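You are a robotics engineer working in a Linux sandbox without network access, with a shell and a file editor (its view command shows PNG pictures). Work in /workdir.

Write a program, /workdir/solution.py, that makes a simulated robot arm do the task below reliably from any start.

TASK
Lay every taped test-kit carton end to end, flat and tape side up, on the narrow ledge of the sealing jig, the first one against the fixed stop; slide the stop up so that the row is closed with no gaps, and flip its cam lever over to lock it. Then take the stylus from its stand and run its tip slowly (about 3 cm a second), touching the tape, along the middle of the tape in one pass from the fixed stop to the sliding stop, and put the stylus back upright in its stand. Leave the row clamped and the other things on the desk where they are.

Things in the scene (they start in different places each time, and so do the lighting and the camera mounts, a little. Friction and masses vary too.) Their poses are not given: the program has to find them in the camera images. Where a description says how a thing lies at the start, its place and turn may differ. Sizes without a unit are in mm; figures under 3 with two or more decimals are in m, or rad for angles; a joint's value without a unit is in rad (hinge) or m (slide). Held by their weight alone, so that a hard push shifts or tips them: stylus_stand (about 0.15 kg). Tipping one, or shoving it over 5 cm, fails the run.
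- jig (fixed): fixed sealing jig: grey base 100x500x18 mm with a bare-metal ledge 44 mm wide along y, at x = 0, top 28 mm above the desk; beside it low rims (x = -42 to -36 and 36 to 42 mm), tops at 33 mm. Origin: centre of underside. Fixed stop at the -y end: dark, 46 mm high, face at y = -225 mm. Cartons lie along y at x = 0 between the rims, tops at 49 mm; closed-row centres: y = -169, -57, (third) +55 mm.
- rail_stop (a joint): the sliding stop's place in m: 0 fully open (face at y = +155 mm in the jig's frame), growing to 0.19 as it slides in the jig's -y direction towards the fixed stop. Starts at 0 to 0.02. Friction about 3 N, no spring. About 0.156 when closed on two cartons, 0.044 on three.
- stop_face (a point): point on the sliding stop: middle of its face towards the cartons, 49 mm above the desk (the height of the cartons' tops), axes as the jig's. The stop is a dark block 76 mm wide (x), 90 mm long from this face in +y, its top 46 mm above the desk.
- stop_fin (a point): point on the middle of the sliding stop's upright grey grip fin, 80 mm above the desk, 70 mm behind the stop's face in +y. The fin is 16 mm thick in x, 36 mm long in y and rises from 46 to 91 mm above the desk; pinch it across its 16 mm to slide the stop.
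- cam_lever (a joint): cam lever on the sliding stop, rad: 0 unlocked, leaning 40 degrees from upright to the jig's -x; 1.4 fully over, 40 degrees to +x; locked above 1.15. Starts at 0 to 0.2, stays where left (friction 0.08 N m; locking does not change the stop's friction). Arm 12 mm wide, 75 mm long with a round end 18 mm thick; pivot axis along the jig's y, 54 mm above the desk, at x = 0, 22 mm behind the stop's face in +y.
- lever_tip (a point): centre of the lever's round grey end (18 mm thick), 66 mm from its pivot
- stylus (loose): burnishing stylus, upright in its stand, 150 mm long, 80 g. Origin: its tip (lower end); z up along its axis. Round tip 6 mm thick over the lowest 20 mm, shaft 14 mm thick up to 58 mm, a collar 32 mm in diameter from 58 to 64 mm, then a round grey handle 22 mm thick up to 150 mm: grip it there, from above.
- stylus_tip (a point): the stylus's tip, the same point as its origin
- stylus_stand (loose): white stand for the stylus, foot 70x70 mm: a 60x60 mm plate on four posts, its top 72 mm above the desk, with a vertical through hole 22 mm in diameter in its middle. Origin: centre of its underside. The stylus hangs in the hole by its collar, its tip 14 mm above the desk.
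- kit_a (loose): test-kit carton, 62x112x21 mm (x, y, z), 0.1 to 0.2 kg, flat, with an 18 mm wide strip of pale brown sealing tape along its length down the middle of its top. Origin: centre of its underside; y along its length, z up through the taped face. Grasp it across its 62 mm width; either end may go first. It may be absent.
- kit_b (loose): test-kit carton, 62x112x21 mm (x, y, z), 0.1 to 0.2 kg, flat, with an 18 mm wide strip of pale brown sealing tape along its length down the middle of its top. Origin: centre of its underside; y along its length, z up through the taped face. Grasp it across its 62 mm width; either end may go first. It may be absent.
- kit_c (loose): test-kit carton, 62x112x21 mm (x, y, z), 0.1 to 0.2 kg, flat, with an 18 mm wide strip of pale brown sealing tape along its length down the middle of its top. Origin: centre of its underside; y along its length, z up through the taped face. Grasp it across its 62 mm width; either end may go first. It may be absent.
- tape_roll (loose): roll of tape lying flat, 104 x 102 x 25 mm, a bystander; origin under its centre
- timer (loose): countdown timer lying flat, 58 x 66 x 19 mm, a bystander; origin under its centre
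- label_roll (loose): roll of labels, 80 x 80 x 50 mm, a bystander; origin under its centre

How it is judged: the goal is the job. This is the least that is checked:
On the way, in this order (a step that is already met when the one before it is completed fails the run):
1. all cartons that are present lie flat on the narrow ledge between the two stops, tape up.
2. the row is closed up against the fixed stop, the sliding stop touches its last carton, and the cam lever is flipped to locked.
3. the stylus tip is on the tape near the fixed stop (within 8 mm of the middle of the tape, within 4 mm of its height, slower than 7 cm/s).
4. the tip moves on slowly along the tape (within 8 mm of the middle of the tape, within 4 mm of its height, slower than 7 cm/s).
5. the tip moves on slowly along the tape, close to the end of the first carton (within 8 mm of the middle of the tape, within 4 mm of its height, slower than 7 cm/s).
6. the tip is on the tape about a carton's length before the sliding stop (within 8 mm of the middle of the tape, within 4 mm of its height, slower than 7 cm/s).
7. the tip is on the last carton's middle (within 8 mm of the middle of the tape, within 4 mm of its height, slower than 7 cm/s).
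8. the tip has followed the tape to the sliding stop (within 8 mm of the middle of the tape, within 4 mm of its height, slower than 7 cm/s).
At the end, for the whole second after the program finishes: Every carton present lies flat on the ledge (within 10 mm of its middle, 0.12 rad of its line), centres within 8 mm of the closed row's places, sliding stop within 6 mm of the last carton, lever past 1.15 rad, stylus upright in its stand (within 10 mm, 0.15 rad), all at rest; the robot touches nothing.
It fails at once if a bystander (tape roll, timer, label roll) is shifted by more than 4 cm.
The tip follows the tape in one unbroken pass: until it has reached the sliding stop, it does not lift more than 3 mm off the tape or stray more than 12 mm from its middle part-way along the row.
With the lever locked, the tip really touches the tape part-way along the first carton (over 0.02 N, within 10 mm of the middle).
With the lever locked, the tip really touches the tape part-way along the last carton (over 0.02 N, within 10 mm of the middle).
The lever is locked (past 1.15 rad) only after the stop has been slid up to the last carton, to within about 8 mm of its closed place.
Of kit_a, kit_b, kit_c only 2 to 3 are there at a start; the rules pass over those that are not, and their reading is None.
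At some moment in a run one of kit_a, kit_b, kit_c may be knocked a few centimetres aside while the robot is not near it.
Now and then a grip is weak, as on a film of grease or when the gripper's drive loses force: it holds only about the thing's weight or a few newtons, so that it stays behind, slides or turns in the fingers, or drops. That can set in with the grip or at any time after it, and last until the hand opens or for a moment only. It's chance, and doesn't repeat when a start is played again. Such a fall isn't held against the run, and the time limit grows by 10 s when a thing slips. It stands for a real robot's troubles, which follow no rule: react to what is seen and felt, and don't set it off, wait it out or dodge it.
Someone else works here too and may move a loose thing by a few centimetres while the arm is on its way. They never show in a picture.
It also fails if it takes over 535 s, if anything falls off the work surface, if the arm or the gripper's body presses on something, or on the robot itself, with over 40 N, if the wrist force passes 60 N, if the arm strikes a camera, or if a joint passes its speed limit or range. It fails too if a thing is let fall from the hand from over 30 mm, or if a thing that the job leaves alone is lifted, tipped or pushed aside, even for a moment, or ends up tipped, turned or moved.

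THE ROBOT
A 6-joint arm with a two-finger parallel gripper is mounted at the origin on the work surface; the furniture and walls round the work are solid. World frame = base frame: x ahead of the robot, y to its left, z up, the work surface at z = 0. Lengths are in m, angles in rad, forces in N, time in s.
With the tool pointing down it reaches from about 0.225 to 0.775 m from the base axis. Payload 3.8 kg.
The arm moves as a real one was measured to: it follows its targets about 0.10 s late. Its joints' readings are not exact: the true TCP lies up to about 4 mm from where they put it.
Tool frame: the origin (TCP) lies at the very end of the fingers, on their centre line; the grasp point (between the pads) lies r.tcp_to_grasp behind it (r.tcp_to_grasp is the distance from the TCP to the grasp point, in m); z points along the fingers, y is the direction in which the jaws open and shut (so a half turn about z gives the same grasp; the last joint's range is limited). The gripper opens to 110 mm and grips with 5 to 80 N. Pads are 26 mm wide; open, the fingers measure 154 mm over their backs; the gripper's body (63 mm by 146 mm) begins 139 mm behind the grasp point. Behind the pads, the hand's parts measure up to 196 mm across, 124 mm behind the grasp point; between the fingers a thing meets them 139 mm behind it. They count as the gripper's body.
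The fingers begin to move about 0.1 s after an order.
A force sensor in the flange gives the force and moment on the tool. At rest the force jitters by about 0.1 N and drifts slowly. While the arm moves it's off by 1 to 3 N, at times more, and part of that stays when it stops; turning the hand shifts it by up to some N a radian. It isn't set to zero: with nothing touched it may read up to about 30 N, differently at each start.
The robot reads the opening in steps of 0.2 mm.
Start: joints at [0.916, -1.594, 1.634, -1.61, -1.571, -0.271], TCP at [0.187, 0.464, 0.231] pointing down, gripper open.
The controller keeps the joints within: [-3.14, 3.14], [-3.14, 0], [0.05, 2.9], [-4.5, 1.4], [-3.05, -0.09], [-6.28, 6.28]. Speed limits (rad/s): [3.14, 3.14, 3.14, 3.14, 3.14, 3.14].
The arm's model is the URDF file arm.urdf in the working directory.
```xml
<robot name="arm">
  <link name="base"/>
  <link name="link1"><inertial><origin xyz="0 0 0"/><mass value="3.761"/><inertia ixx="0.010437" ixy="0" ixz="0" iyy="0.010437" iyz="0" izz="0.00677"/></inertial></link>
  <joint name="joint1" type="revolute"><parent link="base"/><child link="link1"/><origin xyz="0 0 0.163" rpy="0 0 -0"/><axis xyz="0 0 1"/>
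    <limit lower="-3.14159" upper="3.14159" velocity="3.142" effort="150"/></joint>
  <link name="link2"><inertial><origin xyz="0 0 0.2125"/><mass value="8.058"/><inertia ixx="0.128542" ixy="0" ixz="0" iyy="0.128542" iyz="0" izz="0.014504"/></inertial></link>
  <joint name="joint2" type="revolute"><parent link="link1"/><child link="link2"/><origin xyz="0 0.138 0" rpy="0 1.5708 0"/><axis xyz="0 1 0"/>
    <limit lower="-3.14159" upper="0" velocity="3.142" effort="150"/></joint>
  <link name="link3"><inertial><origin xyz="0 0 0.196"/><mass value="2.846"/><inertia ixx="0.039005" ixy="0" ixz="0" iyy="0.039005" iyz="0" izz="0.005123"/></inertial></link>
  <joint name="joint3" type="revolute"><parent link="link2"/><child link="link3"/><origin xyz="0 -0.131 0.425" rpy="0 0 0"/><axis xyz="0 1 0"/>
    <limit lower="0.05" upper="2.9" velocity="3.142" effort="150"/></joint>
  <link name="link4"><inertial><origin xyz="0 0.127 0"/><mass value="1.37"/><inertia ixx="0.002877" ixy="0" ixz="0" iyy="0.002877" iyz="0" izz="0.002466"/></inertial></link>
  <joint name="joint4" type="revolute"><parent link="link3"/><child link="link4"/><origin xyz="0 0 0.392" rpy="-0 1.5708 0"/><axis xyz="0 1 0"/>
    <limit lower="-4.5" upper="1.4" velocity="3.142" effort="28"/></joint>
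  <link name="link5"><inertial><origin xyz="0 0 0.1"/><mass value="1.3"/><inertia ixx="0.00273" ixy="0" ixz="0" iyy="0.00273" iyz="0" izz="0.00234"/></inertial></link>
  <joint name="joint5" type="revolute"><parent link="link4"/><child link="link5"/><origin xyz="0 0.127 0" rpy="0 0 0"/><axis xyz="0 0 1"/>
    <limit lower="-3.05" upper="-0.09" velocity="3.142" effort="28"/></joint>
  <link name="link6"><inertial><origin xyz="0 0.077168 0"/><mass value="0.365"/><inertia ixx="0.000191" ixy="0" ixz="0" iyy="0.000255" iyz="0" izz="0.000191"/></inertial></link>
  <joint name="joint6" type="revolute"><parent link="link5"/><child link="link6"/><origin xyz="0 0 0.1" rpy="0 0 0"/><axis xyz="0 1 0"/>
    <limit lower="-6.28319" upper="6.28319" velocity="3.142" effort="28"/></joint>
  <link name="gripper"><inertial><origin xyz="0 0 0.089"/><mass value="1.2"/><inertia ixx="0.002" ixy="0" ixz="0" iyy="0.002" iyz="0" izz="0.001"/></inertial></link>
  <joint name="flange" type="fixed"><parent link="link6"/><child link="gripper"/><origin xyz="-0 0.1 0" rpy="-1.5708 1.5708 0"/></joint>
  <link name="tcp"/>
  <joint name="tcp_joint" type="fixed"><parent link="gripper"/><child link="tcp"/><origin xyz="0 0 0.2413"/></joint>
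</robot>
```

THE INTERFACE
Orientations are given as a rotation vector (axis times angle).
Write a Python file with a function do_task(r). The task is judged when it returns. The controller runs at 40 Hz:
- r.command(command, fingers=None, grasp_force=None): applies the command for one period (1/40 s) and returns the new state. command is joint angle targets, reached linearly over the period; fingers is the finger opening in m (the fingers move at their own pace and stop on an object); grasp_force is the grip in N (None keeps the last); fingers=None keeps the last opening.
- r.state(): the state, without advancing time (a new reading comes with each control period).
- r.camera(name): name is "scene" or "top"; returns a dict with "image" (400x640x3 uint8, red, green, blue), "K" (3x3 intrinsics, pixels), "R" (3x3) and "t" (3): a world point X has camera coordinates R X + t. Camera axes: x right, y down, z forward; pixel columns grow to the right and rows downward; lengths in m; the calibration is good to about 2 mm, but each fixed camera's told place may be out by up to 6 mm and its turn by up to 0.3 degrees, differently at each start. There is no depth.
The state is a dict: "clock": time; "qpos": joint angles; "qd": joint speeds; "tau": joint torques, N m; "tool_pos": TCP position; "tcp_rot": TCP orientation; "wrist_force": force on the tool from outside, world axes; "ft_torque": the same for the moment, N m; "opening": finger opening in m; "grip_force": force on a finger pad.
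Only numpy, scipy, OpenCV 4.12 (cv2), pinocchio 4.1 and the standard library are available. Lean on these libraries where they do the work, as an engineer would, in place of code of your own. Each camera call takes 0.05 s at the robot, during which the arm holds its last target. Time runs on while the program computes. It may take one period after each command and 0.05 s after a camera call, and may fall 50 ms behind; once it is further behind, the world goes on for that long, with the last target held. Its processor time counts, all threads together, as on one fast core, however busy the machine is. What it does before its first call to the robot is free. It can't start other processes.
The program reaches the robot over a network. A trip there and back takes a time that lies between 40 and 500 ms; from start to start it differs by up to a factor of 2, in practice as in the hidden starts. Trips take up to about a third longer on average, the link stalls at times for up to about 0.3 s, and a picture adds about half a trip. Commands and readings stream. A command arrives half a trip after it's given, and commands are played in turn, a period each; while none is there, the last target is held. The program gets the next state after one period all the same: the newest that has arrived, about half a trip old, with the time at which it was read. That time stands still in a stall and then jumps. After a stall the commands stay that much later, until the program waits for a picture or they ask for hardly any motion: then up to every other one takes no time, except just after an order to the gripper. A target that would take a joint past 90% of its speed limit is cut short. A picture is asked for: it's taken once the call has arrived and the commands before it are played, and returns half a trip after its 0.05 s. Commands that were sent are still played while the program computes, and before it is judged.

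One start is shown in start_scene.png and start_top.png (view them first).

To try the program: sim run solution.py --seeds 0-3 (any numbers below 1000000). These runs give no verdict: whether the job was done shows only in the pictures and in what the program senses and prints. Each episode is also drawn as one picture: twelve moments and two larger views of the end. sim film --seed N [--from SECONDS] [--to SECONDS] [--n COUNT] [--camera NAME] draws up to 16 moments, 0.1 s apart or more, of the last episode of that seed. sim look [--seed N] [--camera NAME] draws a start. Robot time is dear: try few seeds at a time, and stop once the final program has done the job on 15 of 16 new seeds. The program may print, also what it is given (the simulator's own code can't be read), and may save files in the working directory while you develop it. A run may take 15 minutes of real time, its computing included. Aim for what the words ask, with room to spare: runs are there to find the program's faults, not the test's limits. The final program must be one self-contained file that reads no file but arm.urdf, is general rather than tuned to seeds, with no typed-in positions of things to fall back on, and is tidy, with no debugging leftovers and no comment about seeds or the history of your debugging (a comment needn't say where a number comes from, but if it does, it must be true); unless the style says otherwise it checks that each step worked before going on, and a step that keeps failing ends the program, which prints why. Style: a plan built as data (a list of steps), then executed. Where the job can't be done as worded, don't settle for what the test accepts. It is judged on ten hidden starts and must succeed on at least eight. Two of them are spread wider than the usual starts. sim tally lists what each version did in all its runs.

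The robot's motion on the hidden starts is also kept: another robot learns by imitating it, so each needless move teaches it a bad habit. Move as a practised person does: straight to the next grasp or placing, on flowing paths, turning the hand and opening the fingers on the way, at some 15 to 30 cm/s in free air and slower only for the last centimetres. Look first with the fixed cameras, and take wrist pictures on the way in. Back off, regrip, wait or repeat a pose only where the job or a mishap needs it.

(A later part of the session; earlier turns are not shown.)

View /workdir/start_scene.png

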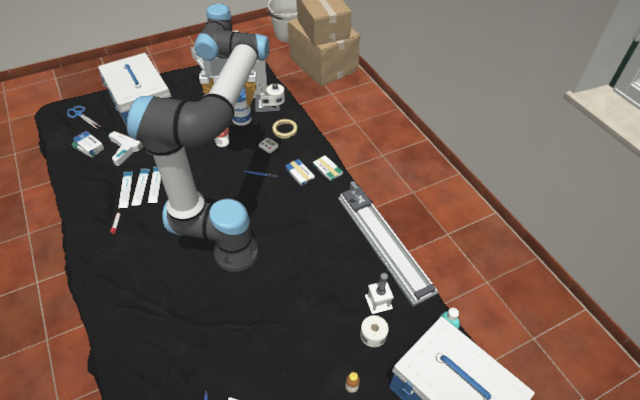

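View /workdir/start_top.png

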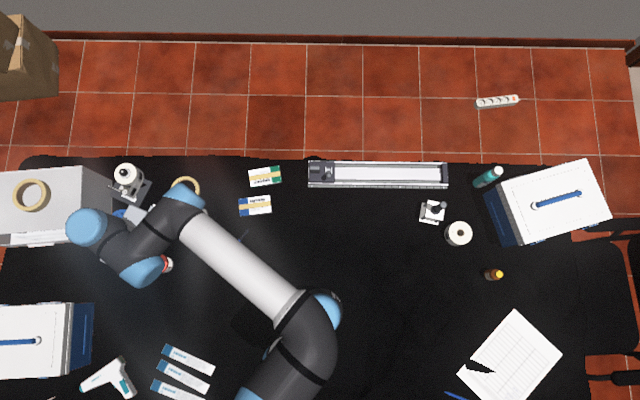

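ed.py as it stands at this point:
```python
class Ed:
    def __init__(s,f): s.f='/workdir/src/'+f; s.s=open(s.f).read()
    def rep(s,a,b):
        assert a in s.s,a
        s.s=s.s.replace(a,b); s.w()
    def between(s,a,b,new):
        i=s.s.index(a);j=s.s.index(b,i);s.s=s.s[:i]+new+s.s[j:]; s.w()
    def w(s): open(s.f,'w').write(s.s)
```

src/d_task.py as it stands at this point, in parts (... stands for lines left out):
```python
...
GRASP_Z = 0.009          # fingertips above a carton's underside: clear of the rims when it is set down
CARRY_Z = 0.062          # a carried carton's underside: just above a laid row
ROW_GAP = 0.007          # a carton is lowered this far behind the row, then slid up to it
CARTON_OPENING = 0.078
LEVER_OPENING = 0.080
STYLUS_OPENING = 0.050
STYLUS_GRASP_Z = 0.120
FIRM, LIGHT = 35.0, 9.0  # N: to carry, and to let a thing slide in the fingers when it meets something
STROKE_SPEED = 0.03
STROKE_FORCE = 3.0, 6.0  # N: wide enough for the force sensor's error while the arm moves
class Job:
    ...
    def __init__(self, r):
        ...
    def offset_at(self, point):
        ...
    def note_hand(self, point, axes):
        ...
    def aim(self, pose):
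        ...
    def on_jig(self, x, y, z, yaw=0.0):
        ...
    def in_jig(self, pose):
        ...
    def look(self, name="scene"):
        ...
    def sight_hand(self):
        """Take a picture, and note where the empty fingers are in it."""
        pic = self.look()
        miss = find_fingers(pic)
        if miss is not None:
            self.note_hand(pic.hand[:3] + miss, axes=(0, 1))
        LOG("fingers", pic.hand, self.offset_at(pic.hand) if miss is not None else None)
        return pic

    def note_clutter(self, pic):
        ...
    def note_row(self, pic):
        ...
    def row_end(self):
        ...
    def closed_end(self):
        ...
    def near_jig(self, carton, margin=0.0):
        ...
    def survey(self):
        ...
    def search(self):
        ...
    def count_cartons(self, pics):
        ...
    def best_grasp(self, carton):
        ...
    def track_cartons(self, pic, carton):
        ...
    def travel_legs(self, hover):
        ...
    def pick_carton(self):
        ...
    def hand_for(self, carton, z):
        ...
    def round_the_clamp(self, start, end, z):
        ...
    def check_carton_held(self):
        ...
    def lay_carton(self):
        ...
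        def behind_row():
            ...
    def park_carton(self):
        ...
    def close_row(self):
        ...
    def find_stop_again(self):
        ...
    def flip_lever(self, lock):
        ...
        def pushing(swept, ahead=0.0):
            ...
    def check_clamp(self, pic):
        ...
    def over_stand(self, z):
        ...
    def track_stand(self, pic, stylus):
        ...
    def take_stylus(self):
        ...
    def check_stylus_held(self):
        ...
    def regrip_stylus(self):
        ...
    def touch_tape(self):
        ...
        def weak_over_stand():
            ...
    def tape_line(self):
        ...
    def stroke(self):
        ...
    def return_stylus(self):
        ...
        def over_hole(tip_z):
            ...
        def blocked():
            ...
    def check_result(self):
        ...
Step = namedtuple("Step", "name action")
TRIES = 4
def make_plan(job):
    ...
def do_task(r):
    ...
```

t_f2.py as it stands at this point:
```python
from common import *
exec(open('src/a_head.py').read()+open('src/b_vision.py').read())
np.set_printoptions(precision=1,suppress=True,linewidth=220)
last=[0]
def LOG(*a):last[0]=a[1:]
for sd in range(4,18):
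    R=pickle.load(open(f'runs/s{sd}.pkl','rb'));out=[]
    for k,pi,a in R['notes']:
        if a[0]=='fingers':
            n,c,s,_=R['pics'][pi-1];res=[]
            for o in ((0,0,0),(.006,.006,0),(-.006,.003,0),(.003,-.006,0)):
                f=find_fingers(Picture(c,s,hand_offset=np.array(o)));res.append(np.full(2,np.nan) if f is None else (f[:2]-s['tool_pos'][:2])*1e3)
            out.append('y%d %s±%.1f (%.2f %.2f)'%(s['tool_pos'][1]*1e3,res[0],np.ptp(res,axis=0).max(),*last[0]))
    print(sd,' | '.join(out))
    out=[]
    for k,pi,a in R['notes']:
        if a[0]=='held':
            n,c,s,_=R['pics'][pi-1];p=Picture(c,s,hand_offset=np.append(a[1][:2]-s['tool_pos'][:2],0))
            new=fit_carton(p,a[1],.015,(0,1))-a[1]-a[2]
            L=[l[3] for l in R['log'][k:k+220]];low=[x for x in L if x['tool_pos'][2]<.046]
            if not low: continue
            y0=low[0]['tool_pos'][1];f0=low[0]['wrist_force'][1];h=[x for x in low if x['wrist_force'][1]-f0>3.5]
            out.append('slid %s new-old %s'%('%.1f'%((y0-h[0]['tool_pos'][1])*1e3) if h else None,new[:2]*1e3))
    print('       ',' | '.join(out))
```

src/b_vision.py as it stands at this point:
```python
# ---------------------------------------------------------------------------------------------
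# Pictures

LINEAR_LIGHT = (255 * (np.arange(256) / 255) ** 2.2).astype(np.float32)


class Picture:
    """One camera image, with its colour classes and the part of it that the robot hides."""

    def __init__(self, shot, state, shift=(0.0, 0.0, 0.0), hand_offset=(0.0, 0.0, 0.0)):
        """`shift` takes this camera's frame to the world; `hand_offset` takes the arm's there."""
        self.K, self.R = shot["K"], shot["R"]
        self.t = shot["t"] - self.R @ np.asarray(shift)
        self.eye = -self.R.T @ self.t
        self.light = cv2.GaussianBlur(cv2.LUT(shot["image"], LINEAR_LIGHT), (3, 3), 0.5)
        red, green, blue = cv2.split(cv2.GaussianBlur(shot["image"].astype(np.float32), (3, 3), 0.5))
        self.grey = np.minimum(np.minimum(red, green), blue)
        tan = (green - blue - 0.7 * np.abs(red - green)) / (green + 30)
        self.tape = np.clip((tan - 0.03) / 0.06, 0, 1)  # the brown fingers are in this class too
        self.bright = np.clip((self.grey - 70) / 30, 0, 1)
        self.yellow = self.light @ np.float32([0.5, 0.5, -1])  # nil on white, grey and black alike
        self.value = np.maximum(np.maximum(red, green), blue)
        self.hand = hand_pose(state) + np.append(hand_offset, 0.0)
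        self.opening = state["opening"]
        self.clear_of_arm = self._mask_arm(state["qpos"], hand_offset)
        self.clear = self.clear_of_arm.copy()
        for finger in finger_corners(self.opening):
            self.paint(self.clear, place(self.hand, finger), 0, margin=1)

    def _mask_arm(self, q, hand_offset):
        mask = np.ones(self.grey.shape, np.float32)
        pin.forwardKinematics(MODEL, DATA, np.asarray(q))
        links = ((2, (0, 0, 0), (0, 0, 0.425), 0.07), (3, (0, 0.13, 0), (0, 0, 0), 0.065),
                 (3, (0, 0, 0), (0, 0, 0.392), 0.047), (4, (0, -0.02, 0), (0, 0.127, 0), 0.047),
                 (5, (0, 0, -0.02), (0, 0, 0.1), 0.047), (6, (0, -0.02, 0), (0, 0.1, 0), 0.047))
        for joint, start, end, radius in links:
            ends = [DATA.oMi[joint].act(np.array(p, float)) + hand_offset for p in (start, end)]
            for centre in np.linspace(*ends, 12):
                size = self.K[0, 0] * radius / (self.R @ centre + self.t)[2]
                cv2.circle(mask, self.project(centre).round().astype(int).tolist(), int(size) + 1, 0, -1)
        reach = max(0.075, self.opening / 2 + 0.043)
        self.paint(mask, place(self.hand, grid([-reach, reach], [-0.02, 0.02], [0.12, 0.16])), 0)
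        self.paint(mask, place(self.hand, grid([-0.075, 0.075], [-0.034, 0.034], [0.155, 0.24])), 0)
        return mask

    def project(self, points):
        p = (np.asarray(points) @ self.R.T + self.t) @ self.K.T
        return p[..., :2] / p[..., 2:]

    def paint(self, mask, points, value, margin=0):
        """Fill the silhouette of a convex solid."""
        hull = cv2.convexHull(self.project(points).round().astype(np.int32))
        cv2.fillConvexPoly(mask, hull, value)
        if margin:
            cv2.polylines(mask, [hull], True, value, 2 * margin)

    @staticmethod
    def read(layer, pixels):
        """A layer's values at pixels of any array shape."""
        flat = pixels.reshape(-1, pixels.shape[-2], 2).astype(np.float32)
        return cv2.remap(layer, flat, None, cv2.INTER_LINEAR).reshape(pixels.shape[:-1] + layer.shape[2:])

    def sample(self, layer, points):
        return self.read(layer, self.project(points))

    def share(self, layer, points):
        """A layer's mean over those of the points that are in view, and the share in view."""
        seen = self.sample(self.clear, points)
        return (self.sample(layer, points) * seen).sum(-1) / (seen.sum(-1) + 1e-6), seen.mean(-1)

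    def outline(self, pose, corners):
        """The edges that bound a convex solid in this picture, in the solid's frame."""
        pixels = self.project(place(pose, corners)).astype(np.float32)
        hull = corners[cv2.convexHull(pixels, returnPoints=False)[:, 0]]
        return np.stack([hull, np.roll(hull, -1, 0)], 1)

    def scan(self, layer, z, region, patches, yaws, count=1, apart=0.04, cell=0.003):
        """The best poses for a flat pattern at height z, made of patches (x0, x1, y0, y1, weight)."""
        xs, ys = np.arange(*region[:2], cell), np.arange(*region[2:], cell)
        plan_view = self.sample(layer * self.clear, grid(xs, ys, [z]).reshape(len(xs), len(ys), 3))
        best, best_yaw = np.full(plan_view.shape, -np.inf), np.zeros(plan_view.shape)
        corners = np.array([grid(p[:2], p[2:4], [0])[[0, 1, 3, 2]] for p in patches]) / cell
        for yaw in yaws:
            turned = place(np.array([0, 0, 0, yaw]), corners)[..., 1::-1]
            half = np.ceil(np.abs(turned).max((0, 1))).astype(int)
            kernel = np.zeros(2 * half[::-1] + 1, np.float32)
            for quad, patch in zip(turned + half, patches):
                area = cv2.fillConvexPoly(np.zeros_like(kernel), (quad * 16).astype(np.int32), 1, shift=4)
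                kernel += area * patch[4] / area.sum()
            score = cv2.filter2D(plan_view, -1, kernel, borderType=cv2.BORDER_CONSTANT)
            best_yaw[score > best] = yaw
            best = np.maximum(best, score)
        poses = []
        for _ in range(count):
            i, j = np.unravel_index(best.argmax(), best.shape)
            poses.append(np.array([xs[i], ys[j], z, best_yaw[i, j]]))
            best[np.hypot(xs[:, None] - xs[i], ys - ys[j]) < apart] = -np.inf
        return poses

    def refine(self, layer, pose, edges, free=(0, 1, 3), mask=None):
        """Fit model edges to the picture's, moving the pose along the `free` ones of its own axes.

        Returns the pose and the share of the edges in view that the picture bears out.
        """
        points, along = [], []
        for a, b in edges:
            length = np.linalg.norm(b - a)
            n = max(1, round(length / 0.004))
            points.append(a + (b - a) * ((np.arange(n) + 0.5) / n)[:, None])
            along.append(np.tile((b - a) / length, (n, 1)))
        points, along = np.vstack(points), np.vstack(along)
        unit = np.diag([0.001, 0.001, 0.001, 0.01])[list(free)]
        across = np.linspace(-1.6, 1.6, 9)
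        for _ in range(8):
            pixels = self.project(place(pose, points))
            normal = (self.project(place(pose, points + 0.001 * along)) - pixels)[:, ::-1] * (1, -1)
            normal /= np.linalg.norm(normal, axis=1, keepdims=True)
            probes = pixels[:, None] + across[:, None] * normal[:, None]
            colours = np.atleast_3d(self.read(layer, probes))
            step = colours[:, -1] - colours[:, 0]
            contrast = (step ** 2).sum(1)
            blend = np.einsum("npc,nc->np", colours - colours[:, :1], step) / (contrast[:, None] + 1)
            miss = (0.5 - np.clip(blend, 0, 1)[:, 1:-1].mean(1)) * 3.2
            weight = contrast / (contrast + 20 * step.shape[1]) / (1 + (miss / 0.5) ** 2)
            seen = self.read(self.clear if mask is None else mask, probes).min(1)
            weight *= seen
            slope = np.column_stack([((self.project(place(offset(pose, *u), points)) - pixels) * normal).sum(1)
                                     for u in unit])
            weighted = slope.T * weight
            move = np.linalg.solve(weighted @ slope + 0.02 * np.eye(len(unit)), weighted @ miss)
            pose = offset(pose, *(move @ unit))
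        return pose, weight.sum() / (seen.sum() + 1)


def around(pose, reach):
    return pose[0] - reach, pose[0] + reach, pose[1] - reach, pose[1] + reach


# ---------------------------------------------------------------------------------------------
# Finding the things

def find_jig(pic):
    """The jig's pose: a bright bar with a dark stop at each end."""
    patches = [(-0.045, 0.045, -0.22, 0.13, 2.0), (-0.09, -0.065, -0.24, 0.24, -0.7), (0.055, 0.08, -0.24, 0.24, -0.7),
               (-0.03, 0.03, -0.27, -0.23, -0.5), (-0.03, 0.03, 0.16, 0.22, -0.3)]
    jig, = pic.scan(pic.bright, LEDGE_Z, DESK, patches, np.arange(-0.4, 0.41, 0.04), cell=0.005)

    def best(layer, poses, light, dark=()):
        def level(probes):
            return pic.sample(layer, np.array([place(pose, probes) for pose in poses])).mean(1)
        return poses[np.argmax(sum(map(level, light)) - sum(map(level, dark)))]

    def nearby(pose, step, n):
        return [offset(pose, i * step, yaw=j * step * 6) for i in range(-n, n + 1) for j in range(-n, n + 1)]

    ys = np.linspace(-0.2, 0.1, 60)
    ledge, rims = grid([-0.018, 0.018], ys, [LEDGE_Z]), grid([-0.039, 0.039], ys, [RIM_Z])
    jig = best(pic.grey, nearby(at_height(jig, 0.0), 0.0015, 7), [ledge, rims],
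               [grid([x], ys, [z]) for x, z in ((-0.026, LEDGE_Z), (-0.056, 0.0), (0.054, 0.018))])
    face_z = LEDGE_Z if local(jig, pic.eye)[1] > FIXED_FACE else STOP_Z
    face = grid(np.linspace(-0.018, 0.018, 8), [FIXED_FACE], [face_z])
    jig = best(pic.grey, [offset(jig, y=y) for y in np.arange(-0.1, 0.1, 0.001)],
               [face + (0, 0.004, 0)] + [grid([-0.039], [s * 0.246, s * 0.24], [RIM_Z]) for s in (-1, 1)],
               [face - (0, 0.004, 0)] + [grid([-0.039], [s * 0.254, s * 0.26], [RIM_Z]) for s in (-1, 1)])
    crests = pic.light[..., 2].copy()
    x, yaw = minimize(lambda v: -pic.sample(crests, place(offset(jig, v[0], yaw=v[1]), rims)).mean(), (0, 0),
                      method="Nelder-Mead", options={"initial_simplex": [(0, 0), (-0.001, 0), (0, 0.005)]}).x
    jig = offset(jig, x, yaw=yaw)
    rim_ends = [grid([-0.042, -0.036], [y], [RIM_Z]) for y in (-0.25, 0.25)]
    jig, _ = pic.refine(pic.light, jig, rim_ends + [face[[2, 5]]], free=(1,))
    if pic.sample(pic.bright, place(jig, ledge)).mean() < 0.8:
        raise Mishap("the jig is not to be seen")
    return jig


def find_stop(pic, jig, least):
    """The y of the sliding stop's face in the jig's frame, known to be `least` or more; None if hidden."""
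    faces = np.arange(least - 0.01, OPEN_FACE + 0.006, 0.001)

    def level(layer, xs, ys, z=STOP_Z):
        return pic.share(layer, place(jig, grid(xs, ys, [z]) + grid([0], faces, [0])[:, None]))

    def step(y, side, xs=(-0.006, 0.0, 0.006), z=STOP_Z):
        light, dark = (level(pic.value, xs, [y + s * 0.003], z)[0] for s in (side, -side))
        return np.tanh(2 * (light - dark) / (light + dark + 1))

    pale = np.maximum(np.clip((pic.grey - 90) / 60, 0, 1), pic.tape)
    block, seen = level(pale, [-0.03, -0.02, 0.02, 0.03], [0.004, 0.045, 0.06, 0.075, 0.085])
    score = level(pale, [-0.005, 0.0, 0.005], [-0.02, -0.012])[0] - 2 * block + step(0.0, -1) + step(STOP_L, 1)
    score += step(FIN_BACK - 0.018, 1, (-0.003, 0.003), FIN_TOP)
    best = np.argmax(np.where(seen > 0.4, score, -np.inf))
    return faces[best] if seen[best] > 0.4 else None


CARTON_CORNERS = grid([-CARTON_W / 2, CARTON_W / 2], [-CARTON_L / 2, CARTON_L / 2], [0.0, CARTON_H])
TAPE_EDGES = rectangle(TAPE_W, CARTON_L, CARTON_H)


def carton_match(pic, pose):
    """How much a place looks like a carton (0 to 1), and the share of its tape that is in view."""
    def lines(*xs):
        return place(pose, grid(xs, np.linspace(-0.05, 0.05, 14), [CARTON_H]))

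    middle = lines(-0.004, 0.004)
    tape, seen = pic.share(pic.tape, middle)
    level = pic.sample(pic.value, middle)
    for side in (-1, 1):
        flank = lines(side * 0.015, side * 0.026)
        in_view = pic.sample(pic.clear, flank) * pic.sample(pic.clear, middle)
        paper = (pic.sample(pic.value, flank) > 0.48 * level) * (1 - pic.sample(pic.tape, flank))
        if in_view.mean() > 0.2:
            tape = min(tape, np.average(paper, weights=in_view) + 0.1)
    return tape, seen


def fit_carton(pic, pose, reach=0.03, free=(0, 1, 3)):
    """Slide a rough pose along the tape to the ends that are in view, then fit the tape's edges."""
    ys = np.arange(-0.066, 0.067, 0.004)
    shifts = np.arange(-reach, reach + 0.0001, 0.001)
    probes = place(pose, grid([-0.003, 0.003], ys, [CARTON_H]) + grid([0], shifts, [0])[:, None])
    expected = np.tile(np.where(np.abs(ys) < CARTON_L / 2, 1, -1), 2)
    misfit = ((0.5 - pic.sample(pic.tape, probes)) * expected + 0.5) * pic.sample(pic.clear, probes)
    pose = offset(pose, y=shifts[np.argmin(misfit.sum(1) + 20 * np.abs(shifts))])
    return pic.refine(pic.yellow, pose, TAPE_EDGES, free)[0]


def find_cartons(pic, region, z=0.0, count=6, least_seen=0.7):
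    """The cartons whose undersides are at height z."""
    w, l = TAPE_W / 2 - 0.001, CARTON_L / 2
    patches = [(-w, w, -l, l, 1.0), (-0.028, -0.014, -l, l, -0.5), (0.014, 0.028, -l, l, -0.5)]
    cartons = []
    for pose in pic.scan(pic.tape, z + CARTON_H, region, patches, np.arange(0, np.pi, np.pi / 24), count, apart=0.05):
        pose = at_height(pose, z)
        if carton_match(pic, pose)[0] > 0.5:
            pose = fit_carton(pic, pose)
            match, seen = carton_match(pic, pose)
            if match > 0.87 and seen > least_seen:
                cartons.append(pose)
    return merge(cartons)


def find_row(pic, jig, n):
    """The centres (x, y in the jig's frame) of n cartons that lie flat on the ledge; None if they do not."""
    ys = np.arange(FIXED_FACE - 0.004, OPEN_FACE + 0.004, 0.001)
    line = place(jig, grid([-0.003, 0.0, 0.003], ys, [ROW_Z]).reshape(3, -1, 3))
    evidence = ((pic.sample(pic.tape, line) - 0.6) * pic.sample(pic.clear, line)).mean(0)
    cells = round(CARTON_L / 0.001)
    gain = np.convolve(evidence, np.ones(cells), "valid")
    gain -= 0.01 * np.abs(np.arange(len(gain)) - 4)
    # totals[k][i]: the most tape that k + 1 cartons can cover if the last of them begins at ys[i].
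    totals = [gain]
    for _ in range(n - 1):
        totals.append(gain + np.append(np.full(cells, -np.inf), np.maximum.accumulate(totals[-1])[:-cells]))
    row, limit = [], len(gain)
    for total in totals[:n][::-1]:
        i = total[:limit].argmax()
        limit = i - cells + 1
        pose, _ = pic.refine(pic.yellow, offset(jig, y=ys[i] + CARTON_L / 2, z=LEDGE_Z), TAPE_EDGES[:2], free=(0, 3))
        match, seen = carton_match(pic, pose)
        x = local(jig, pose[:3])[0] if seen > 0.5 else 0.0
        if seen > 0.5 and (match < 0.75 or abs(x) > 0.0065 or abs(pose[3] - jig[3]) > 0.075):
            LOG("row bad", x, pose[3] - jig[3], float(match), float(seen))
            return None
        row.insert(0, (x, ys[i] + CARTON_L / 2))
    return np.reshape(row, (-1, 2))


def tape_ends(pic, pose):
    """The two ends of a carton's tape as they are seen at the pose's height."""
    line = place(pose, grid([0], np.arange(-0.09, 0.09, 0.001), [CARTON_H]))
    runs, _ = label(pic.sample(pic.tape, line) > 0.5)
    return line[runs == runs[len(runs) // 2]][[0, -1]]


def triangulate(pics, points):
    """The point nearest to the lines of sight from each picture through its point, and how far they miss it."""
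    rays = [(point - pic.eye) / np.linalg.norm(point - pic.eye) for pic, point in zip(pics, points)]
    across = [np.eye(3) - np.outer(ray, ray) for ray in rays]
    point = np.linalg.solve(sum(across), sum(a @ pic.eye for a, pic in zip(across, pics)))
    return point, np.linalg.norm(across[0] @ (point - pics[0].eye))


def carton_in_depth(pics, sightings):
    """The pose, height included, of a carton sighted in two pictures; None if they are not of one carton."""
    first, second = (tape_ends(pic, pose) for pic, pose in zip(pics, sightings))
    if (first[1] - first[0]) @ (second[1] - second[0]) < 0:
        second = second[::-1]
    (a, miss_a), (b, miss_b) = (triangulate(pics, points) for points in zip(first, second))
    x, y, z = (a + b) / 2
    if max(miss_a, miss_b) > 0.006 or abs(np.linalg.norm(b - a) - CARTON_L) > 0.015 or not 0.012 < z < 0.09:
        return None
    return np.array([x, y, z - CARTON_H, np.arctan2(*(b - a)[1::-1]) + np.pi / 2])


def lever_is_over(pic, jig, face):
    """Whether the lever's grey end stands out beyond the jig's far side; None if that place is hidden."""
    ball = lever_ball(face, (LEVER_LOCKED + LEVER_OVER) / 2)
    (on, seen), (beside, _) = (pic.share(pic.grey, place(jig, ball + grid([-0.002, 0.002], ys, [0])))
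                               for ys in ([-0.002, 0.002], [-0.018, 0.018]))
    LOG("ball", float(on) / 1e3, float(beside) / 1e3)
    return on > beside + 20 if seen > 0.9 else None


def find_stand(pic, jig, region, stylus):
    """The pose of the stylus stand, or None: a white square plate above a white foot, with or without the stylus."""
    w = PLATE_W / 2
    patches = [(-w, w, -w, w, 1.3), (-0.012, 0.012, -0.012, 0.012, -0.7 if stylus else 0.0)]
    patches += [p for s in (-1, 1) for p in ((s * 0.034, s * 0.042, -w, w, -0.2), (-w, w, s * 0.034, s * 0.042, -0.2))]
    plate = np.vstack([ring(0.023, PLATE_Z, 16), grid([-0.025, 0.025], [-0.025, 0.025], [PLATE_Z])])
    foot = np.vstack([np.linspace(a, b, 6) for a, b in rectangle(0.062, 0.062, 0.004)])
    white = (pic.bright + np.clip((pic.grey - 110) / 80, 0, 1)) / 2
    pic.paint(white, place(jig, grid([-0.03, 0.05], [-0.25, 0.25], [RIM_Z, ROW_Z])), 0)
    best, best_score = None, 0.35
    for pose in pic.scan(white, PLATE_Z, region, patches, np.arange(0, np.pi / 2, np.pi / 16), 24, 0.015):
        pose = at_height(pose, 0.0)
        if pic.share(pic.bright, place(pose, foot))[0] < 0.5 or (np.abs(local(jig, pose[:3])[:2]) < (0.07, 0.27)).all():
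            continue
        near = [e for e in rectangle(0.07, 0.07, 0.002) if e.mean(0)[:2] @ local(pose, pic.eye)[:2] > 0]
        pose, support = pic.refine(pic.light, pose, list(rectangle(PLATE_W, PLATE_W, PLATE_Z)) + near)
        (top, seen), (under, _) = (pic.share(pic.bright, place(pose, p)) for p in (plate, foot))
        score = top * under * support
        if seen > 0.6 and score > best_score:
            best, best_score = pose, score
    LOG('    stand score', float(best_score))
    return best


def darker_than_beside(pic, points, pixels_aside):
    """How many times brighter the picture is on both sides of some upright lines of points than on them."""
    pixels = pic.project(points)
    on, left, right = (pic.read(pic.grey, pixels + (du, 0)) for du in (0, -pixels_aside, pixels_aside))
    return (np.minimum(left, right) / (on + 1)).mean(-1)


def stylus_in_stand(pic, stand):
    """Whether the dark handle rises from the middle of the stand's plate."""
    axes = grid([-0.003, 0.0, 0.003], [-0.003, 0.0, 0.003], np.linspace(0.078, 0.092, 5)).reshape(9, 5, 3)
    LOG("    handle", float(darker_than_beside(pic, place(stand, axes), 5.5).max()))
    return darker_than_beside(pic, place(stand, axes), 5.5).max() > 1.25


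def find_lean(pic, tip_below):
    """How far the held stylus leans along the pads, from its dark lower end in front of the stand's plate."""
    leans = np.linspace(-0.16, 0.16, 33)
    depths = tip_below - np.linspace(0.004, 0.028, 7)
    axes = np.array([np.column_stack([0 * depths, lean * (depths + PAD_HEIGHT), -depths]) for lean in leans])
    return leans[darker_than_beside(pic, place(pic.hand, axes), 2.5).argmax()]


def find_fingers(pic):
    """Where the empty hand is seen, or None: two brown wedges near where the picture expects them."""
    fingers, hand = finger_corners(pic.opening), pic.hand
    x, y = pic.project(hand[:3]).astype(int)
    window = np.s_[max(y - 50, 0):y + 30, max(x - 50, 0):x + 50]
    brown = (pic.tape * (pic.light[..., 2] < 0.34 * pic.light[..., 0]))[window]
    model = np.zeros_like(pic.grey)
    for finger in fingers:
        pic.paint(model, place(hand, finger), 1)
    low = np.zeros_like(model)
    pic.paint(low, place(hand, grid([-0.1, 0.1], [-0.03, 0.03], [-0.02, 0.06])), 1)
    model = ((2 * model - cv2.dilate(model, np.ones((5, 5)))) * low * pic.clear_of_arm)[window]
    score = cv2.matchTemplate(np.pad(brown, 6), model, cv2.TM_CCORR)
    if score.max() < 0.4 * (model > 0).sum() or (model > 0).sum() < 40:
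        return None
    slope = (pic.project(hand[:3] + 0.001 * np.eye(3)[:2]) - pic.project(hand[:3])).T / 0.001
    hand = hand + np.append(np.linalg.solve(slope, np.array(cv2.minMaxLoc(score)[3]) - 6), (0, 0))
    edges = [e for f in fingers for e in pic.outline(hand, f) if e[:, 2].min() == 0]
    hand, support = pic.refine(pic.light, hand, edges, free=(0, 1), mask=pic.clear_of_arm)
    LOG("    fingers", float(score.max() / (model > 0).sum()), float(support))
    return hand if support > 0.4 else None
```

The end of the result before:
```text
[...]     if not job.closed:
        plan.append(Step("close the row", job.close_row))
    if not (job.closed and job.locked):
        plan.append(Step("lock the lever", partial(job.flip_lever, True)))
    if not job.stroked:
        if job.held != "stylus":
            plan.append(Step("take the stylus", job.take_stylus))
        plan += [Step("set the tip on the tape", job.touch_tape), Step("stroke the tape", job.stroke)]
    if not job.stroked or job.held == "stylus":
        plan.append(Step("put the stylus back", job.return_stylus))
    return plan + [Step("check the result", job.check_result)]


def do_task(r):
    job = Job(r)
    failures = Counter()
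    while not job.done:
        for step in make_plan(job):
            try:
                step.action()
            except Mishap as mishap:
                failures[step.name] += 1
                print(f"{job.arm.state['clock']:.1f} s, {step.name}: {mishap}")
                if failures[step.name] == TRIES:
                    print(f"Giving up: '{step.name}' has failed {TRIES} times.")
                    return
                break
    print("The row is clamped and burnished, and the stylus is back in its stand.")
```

```bash
cd /workdir; sed -n 296,318p src/d_task.py; cat tr.py; sim tally | tail -30
```

```text
        self.note_row(pic)
        if self.row_end + ROW_GAP + CARTON_L > self.face - 0.003:
            self.loose.append(offset(self.jig, *self.row[-1], LEDGE_Z))
            self.row = self.row[:-1]
            raise Mishap("the row has been knocked apart and leaves no room")
        self.must_park = False
        self.note_hand(pic.hand + carton - expected, axes=(0,))
        down = at_height(arm.pose + behind_row() - carton, LEDGE_Z + GRASP_Z + 0.0007)
        down[3] = hover[3]
        centre = self.closed_end + CARTON_L / 2
        home = down + offset(self.jig, y=centre - 0.0005) - behind_row()
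        # Told to stop just short of the carton's width, the fingers cannot shut over it should it drop now.
        arm.move((at_height(down, z - 0.004), 0.06), (at_height(down, down[2] + 0.008), 0.07),
                 (down, 0.025), (home, 0.02), fingers=CARTON_W - 0.002, grip=LIGHT)
        arm.release(CARTON_OPENING - 0.004)
        self.held, self.row = None, np.vstack([self.row, (0.0, centre)])

    def park_carton(self):
        """Set the held carton down where one was taken from, to be gripped afresh."""
        arm = self.arm
        free = [p for p in self.vacated if not any(overlap(p, other) for other in self.loose)]
        if not free:
            raise Mishap("there is no free place to set the carton down")
from common import *
import sys,pinocchio as pin
M=pin.buildModelFromUrdf('arm.urdf');D=M.createData();F=M.getFrameId('tcp')
np.set_printoptions(suppress=True,linewidth=200,precision=1,floatmode='fixed')
R=pickle.load(open(f'runs/s{sys.argv[1]}.pkl','rb'));a,b=float(sys.argv[2]),float(sys.argv[3]);st=int(sys.argv[4]) if len(sys.argv)>4 else 4
f0=None
for i,(q,f,g,s) in enumerate(R['log']):
    if a<=s['clock']<=b and i%st==0:
        pin.framesForwardKinematics(M,D,q)
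        if f0 is None:f0=s['wrist_force']
        print('%.2f'%s['clock'],D.oMf[F].translation*1e3,s['tool_pos']*1e3,'F',s['wrist_force']-f0,'o %.1f g %.1f'%(s['opening']*1e3,s['grip_force']),f,g)
version 1, cap.py: 2 runs, on seeds 0-1; peak wrist force 0 N, highest fall 0 mm, largest shift of a thing to be left alone 0 mm
version 2, cap.py: 24 runs, on seeds 0-23; peak wrist force 0 N, highest fall 0 mm, largest shift of a thing to be left alone 0 mm
version 3, exp1.py: 1 runs, on seeds 0; peak wrist force 30 N, highest fall 0 mm, largest shift of a thing to be left alone 0 mm
version 4, dev.py: 1 runs, on seeds 0; peak wrist force 0 N, highest fall 0 mm, largest shift of a thing to be left alone 0 mm
version 5, dev.py: 1 runs, on seeds 0; peak wrist force 15 N, highest fall 0 mm, largest shift of a thing to be left alone 0 mm
version 6, dev.py: 4 runs, on seeds 0-3; peak wrist force 18 N, highest fall 0 mm, largest shift of a thing to be left alone 0 mm
version 7, dev.py: 4 runs, on seeds 1-4; peak wrist force 0 N, highest fall 0 mm, largest shift of a thing to be left alone 0 mm
version 8, dev.py: 1 runs, on seeds 3; peak wrist force 25 N, highest fall 0 mm, largest shift of a thing to be left alone 0 mm
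version 9, dev.py: 4 runs, on seeds 4-7; peak wrist force 22 N, highest fall 0 mm, largest shift of a thing to be left alone 0 mm
version 10, dev.py: 4 runs, on seeds 6-9; peak wrist force 23 N, highest fall 0 mm, largest shift of a thing to be left alone 0 mm
version 11, dev.py: 8 runs, on seeds 10-17; peak wrist force 31 N, highest fall 0 mm, largest shift of a thing to be left alone 0 mm
The program as it stands hasn't run.
```

```bash
cd /workdir; python3 - <<'E'
from ed import Ed
e=Ed('d_task.py')
e.rep('''        miss = find_fingers(pic)
        if miss is not None:
            self.note_hand(pic.hand[:3] + miss, axes=(0, 1))
        LOG("fingers", pic.hand, self.offset_at(pic.hand) if miss is not None else None)
''','''        hand = find_fingers(pic)
        if hand is not None:
            self.note_hand(hand, axes=(0, 1))
        LOG("fingers", pic.hand, self.offset_at(pic.hand) if hand is not None else None)
''')
e=Ed('b_vision.py')
e.rep('abs(x) > 0.0065','abs(x) > 0.0075')
E
grep -n "seed 15" -A14 out.txt | head -60; cat t_f2.py
```

```text
215:seed 15: ran (63.76 s, 0.62 s of it while the program computed)
216-  peaks (forces smoothed over 0.04 s; joint_speed as a share of its limit): {'wrist_N': 31.0, 'joint_speed': 0.26}; upsets: ['kit_c knocked at 39.7 s']
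217-  printed:
218-       0.5     stand score 596.5
219-       0.5 survey [ 482.7 -157.9    0.   -77.8] 150.0 [ 279.3 -344.2    0.  1481.8] [351.5 286.1   0.  239.3] [ 458.2  195.9    0.  2832.1] [467.4 374.9   0.  -29.1]
220-       3.7 fingers [ 458.2  195.8   65.  2832.1] [6.1 0.2 0. ]
221-       3.7 row []
222-       3.7 hover [ 458.2  195.9    0.  2832.1] [ 458.2  195.4    0.  2828.5]
223-       3.7 grasp [0. 0. 9.] 4.0
224-       9.4 held [ 470.  -319.3   62.  3063.7] [-4.  -2.9  0.   0. ] [999.9 604.9] False
225-       9.4 row []
226-      15.1 fingers [  351.6   286.1    65.  -2900.7] [7.6 1.8 0. ]
227-      15.1 row [   0.7 -168. ]
228-      15.1 hover [351.6 286.1   0.  240.8] [352.1 284.4   0.  240.6]
229-      15.1 grasp [0. 0. 9.] 4.0
--
363:seed 15 drawn, picture: /workdir/pics/film_54_15.png
364-seed 16 drawn, picture: /workdir/pics/film_54_16.png
365-seed 17 drawn, picture: /workdir/pics/film_54_17.png
366-8 run
from common import *
exec(open('src/a_head.py').read()+open('src/b_vision.py').read())
np.set_printoptions(precision=1,suppress=True,linewidth=220)
last=[0]
def LOG(*a):last[0]=a[1:]
for sd in range(4,18):
    R=pickle.load(open(f'runs/s{sd}.pkl','rb'));out=[]
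    for k,pi,a in R['notes']:
        if a[0]=='fingers':
            n,c,s,_=R['pics'][pi-1];res=[]
            for o in ((0,0,0),(.006,.006,0),(-.006,.003,0),(.003,-.006,0)):
                f=find_fingers(Picture(c,s,hand_offset=np.array(o)));res.append(np.full(2,np.nan) if f is None else (f[:2]-s['tool_pos'][:2])*1e3)
            out.append('y%d %s±%.1f (%.2f %.2f)'%(s['tool_pos'][1]*1e3,res[0],np.ptp(res,axis=0).max(),*last[0]))
    print(sd,' | '.join(out))
    out=[]
    for k,pi,a in R['notes']:
        if a[0]=='held':
            n,c,s,_=R['pics'][pi-1];p=Picture(c,s,hand_offset=np.append(a[1][:2]-s['tool_pos'][:2],0))
            new=fit_carton(p,a[1],.015,(0,1))-a[1]-a[2]
            L=[l[3] for l in R['log'][k:k+220]];low=[x for x in L if x['tool_pos'][2]<.046]
            if not low: continue
            y0=low[0]['tool_pos'][1];f0=low[0]['wrist_force'][1];h=[x for x in low if x['wrist_force'][1]-f0>3.5]
            out.append('slid %s new-old %s'%('%.1f'%((y0-h[0]['tool_pos'][1])*1e3) if h else None,new[:2]*1e3))
    print('       ',' | '.join(out))
```

```bash
cd /workdir; python3 tr.py 15 9.4 13.2 3; python3 tr.py 15 20.5 25 3
```

```text
9.98 [ 464.1 -319.6   71.0] [ 464.0 -319.6   70.9] F [0.0 0.0 0.0] o 60.1 g 34.9 0.06 9.0
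10.06 [ 464.1 -319.6   70.9] [ 464.0 -319.6   70.9] F [ 0.2  0.0 -0.3] o 60.1 g 34.9 0.06 9.0
10.14 [ 464.5 -319.3   70.5] [ 464.0 -319.6   70.9] F [-0.5 -0.2  0.0] o 60.1 g 34.9 0.06 9.0
10.22 [ 465.3 -318.8   69.3] [ 464.0 -319.6   70.9] F [-0.1 -0.0 -0.0] o 60.1 g 34.9 0.06 9.0
10.30 [ 466.4 -318.0   66.9] [ 464.0 -319.6   70.9] F [-0.3  0.0  0.1] o 61.1 g 7.7 0.06 9.0
10.36 [ 467.4 -317.3   63.2] [ 464.0 -319.6   70.9] F [-0.4 -0.0 -0.3] o 61.1 g 9.0 0.06 9.0
10.43 [ 468.0 -316.9   58.6] [ 464.0 -319.5   70.8] F [-0.2  0.0  0.0] o 61.1 g 9.0 0.06 9.0
10.50 [ 468.1 -316.8   53.7] [ 464.1 -319.5   70.8] F [-0.2 -0.0  0.1] o 61.1 g 9.0 0.06 9.0
10.59 [ 468.2 -316.8   49.3] [ 464.5 -319.2   70.3] F [ 0.4 -0.1  0.4] o 60.5 g 9.0 0.06 9.0
10.67 [ 468.2 -316.8   45.7] [ 465.3 -318.8   69.1] F [ 0.2 -0.5  0.1] o 60.5 g 9.0 0.06 9.0
10.74 [ 468.2 -316.8   43.1] [ 466.3 -318.1   66.9] F [ 0.2 -0.8  0.5] o 60.5 g 9.0 0.06 9.0
10.81 [ 468.2 -316.9   41.1] [ 467.2 -317.5   63.8] F [ 0.4 -0.2  0.4] o 60.5 g 9.0 0.06 9.0
10.89 [ 468.1 -317.1   39.5] [ 467.8 -317.0   58.9] F [ 0.7 -0.6  0.6] o 60.5 g 9.0 0.06 9.0
10.97 [ 468.1 -317.8   38.5] [ 468.0 -316.8   54.1] F [-0.4 -0.0  0.1] o 60.5 g 9.0 0.06 9.0
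11.04 [ 468.0 -318.8   37.9] [ 468.1 -316.7   49.7] F [ 0.0 -0.2 -0.0] o 60.5 g 9.0 0.06 9.0
11.12 [ 467.9 -320.2   37.7] [ 468.1 -316.7   46.1] F [ 0.4 -0.7  0.5] o 60.5 g 9.0 0.06 9.0
11.18 [ 467.8 -321.6   37.7] [ 468.0 -316.7   43.6] F [ 0.2 -0.6  0.3] o 60.5 g 9.0 0.06 9.0
11.27 [ 467.7 -322.8   37.7] [ 468.0 -316.8   41.2] F [ 0.4 -0.8  0.8] o 60.5 g 9.0 0.06 9.0
11.34 [ 467.6 -323.7   37.7] [ 468.0 -317.1   39.6] F [-0.1  0.2  5.3] o 60.5 g 9.0 0.06 9.0
11.42 [ 467.6 -324.1   37.7] [ 468.1 -317.5   38.9] F [-2.2  5.3 13.6] o 60.7 g 9.0 0.06 9.0
11.49 [ 467.6 -324.2   37.7] [ 468.3 -318.4   38.6] F [-0.7  5.8 13.7] o 60.7 g 9.0 0.06 9.0
11.57 [ 467.6 -324.3   37.7] [ 468.4 -319.7   38.4] F [ 0.1  6.8 14.1] o 60.9 g 9.0 0.06 9.0
11.64 [ 467.6 -324.3   37.7] [ 468.4 -321.1   38.4] F [ 0.5  6.0 13.8] o 60.9 g 9.0 0.074 None
11.71 [ 467.6 -324.3   37.7] [ 468.4 -322.2   38.4] F [ 0.8  6.4 13.0] o 60.9 g 9.0 0.074 None
11.79 [ 467.6 -324.3   37.7] [ 468.3 -323.1   38.4] F [ 1.8  7.4 12.5] o 60.9 g 9.0 0.078 None
11.86 [ 467.6 -324.3   38.0] [ 468.3 -323.3   38.2] F [ 1.8  8.4 12.0] o 60.9 g 9.0 0.078 None
11.94 [ 467.6 -324.3   39.3] [ 468.3 -323.4   38.2] F [ 2.0  8.7 11.9] o 60.9 g 9.0 0.078 None
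12.02 [ 467.6 -324.3   42.7] [ 468.3 -323.4   38.2] F [ 1.7  8.6 11.9] o 60.9 g 9.0 0.078 None
12.09 [ 467.6 -324.1   49.0] [ 468.1 -323.8   38.1] F [ 0.0 -1.0  1.2] o 65.6 g 0.0 0.078 None
12.17 [ 467.6 -322.8   57.1] [ 467.6 -324.2   37.8] F [ 0.2 -1.1  1.6] o 72.3 g 0.0 0.078 None
12.22 [ 467.6 -318.5   65.4] [ 467.6 -324.2   37.7] F [ 0.4 -0.8  2.0] o 74.7 g 0.0 0.078 None
12.30 [ 467.7 -309.2   72.6] [ 467.5 -324.2   37.9] F [ 0.4 -0.8  2.0] o 77.2 g 0.0 0.078 None
12.38 [ 467.9 -294.6   78.3] [ 467.5 -324.2   39.0] F [ 0.8 -0.4  1.3] o 77.8 g 0.0 0.078 None
12.47 [ 468.1 -277.0   83.2] [ 467.5 -324.1   42.2] F [ 0.8 -1.1  0.6] o 78.0 g 0.0 0.078 None
12.53 [ 468.3 -258.2   87.8] [ 467.5 -324.0   46.4] F [ 0.5 -1.5  0.3] o 78.0 g 0.0 0.078 None
12.62 [ 468.5 -239.3   92.4] [ 467.5 -322.8   55.4] F [ 0.1 -1.5  0.5] o 78.0 g 0.0 0.078 None
12.69 [ 468.7 -220.3   96.9] [ 467.6 -319.0   63.5] F [ 0.3 -2.2  1.6] o 78.0 g 0.0 0.078 None
12.78 [ 468.9 -201.4  101.5] [ 467.7 -309.3   71.5] F [ 0.5 -1.2  0.9] o 78.0 g 0.0 0.078 None
12.84 [ 469.1 -182.4  106.0] [ 467.9 -297.3   76.9] F [-0.2 -2.0  1.0] o 78.0 g 0.0 0.078 None
12.92 [ 469.3 -163.4  110.5] [ 468.2 -280.6   82.1] F [ 0.2 -1.9  0.6] o 78.0 g 0.0 0.078 None
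12.99 [ 469.5 -144.5  115.1] [ 468.4 -262.2   86.8] F [ 0.8 -1.7  1.1] o 78.0 g 0.0 0.078 None
13.07 [ 469.7 -125.5  119.6] [ 468.6 -243.3   91.4] F [ 0.6 -1.3  2.1] o 78.0 g 0.0 0.078 None
13.14 [ 469.9 -106.5  124.2] [ 468.8 -224.4   96.0] F [ 0.6 -0.6  1.2] o 78.0 g 0.0 0.078 None
13.20 [470.0 -87.6 128.7] [ 469.0 -209.6   99.5] F [ 0.1 -0.2  2.3] o 78.0 g 0.0 0.078 None
20.54 [ 476.7 -207.5   71.0] [ 469.7 -161.7   70.9] F [0.0 0.0 0.0] o 58.5 g 35.0 None None
21.21 [ 476.7 -207.5   71.0] [ 476.6 -207.4   70.9] F [-0.1  0.0 -0.4] o 58.5 g 35.0 0.06 9.0
21.28 [ 476.7 -207.4   70.9] [ 476.6 -207.4   70.9] F [ 0.0 -0.0 -0.3] o 58.5 g 35.0 0.06 9.0
21.36 [ 476.6 -207.0   70.5] [ 476.6 -207.4   70.9] F [-0.0  0.1 -0.4] o 58.5 g 35.0 0.06 9.0
21.43 [ 476.5 -206.1   69.2] [ 476.6 -207.4   70.9] F [-0.3  0.1 -0.4] o 58.5 g 35.0 0.06 9.0
21.50 [ 476.4 -204.9   66.6] [ 476.6 -207.4   70.9] F [-0.0 -0.0 -0.6] o 58.5 g 35.0 0.06 9.0
21.58 [ 476.3 -203.9   62.8] [ 476.6 -207.4   70.9] F [-0.1 -0.1 -0.2] o 61.1 g 9.0 0.06 9.0
21.66 [ 476.2 -203.4   58.1] [ 476.6 -207.4   70.9] F [-0.1 -0.1 -0.4] o 61.1 g 9.0 0.06 9.0
21.73 [ 476.2 -203.2   53.2] [ 476.6 -207.3   70.8] F [ 0.2  0.2 -0.3] o 61.1 g 9.0 0.06 9.0
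21.81 [ 476.2 -203.2   48.8] [ 476.6 -207.0   70.4] F [ 0.3 -0.0 -0.2] o 61.1 g 9.0 0.06 9.0
21.88 [ 476.2 -203.2   45.4] [ 476.5 -206.2   69.2] F [ 0.1  0.6 -0.3] o 61.1 g 9.0 0.06 9.0
21.96 [ 476.2 -203.2   42.9] [ 476.4 -205.1   66.9] F [ 0.2  0.4 -0.1] o 61.1 g 9.0 0.06 9.0
22.02 [ 476.2 -203.3   40.9] [ 476.3 -204.2   63.8] F [ 0.4 -0.4  0.8] o 61.1 g 9.0 0.06 9.0
22.10 [ 476.2 -203.6   39.4] [ 476.2 -203.6   59.4] F [ 0.9 -0.8  0.2] o 61.1 g 9.0 0.06 9.0
22.18 [ 476.1 -204.3   38.4] [ 476.2 -203.2   54.7] F [ 0.5 -0.3 -0.5] o 61.1 g 9.0 0.06 9.0
22.26 [ 476.0 -205.4   37.9] [ 476.1 -203.1   49.7] F [ 1.1 -0.3  0.0] o 61.1 g 9.0 0.06 9.0
22.33 [ 475.9 -206.7   37.7] [ 476.1 -203.1   46.1] F [ 1.4 -0.2  0.4] o 61.1 g 9.0 0.06 9.0
22.41 [ 475.8 -208.2   37.7] [ 476.1 -203.1   43.4] F [ 1.4 -0.1 -0.1] o 61.1 g 9.0 0.06 9.0
22.48 [ 475.7 -209.7   37.7] [ 476.0 -203.2   41.2] F [0.8 0.8 0.8] o 61.1 g 9.0 0.06 9.0
22.55 [ 475.6 -210.9   37.7] [ 476.0 -203.4   39.8] F [ 1.6 -0.3  0.3] o 61.1 g 9.0 0.06 9.0
22.62 [ 475.5 -211.9   37.7] [ 476.0 -204.0   38.6] F [0.8 0.1 0.2] o 61.1 g 9.0 0.06 9.0
22.72 [ 475.5 -212.4   37.7] [ 475.9 -205.2   37.9] F [ 0.4  0.0 -0.4] o 61.1 g 9.0 0.06 9.0
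22.78 [ 475.5 -212.6   37.7] [ 475.8 -206.4   37.7] F [ 0.5  0.9 -0.1] o 61.1 g 9.0 0.06 9.0
22.85 [ 475.5 -212.6   37.7] [ 475.7 -207.7   37.6] F [0.3 0.9 0.3] o 61.1 g 9.0 0.06 9.0
22.93 [ 475.5 -212.7   37.7] [ 475.6 -209.3   37.6] F [1.3 0.7 0.3] o 61.1 g 9.0 0.074 None
23.01 [ 475.5 -212.7   37.7] [ 475.5 -210.6   37.6] F [1.2 0.6 0.0] o 61.1 g 9.0 0.074 None
23.08 [ 475.5 -212.7   37.7] [ 475.5 -211.3   37.5] F [1.0 4.9 1.0] o 61.1 g 9.0 0.078 None
23.15 [ 475.5 -212.7   38.0] [ 475.4 -211.4   37.4] F [1.1 7.0 1.5] o 61.1 g 9.0 0.078 None
23.23 [ 475.5 -212.7   39.3] [ 475.4 -211.5   37.4] F [0.9 8.0 2.0] o 61.1 g 9.0 0.078 None
23.31 [ 475.5 -212.7   42.7] [ 475.4 -211.5   37.4] F [0.8 8.0 2.2] o 61.1 g 9.0 0.078 None
23.38 [ 475.5 -212.5   49.0] [ 475.4 -211.9   37.5] F [ 0.1 -0.3  0.9] o 65.6 g 0.0 0.078 None
23.44 [ 475.5 -211.3   57.3] [ 475.5 -212.6   37.7] F [0.4 0.5 0.7] o 71.9 g 0.0 0.078 None
23.53 [ 475.7 -207.2   66.2] [ 475.5 -212.6   37.7] F [0.5 0.4 0.9] o 75.6 g 0.0 0.078 None
23.61 [ 476.0 -198.2   74.6] [ 475.4 -212.6   38.1] F [1.0 0.4 0.4] o 77.4 g 0.0 0.078 None
23.68 [ 476.5 -184.3   82.3] [ 475.4 -212.6   39.4] F [ 0.9 -0.4  0.0] o 77.8 g 0.0 0.078 None
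23.76 [ 477.1 -167.4   89.6] [ 475.3 -212.5   42.7] F [ 0.5 -0.3 -0.3] o 78.0 g 0.0 0.078 None
23.83 [ 477.8 -149.4   96.7] [ 475.3 -212.2   48.6] F [ 0.7 -0.8  0.1] o 78.0 g 0.0 0.078 None
23.90 [ 478.5 -131.3  103.8] [ 475.4 -211.2   55.6] F [ 0.8  0.1 -0.2] o 78.0 g 0.0 0.078 None
23.98 [ 479.2 -113.1  110.9] [ 475.7 -206.9   65.2] F [ 0.6 -0.3  1.7] o 78.0 g 0.0 0.078 None
24.05 [479.8 -95.0 117.9] [ 476.0 -199.5   72.7] F [ 0.5 -1.3  0.0] o 78.0 g 0.0 0.078 None
24.13 [480.5 -76.8 124.9] [ 476.6 -185.2   81.4] F [ 1.0 -1.2  2.8] o 78.0 g 0.0 0.078 None
24.19 [480.9 -58.6 131.4] [ 477.1 -172.7   87.1] F [ 1.5 -2.6  0.8] o 78.0 g 0.0 0.078 None
24.28 [480.8 -40.1 136.4] [ 477.9 -151.2   95.9] F [ 0.8 -1.1  0.9] o 78.0 g 0.0 0.078 None
24.36 [480.0 -21.3 139.1] [ 478.6 -133.2  103.1] F [-0.1 -0.8  1.0] o 78.0 g 0.0 0.078 None
24.43 [478.3  -2.2 139.8] [ 479.3 -115.0  110.2] F [1.0 0.5 0.7] o 78.0 g 0.0 0.078 None
24.51 [476.3  17.0 139.2] [480.0 -96.9 117.2] F [ 1.3  0.6 -0.2] o 78.0 g 0.0 0.078 None
24.59 [474.1  36.4 138.1] [480.7 -76.7 124.9] F [ 1.4 -0.7  0.6] o 78.0 g 0.0 0.078 None
24.65 [471.9  55.7 136.9] [481.0 -62.5 129.9] F [ 1.0 -0.0  2.1] o 78.0 g 0.0 0.078 None
24.72 [469.9  75.0 135.3] [481.1 -46.1 134.6] F [ 2.4 -0.5  0.6] o 78.0 g 0.0 0.078 None
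24.81 [468.3  94.2 132.9] [480.3 -23.2 138.5] F [ 1.8 -1.3  0.7] o 78.0 g 0.0 0.078 None
24.88 [467.2 113.2 129.4] [478.8  -4.7 139.5] F [ 1.7 -0.7  0.8] o 78.0 g 0.0 0.078 None
24.96 [466.5 132.2 125.1] [476.9  13.3 139.2] F [ 0.9 -1.3  1.8] o 78.0 g 0.0 0.078 None
```

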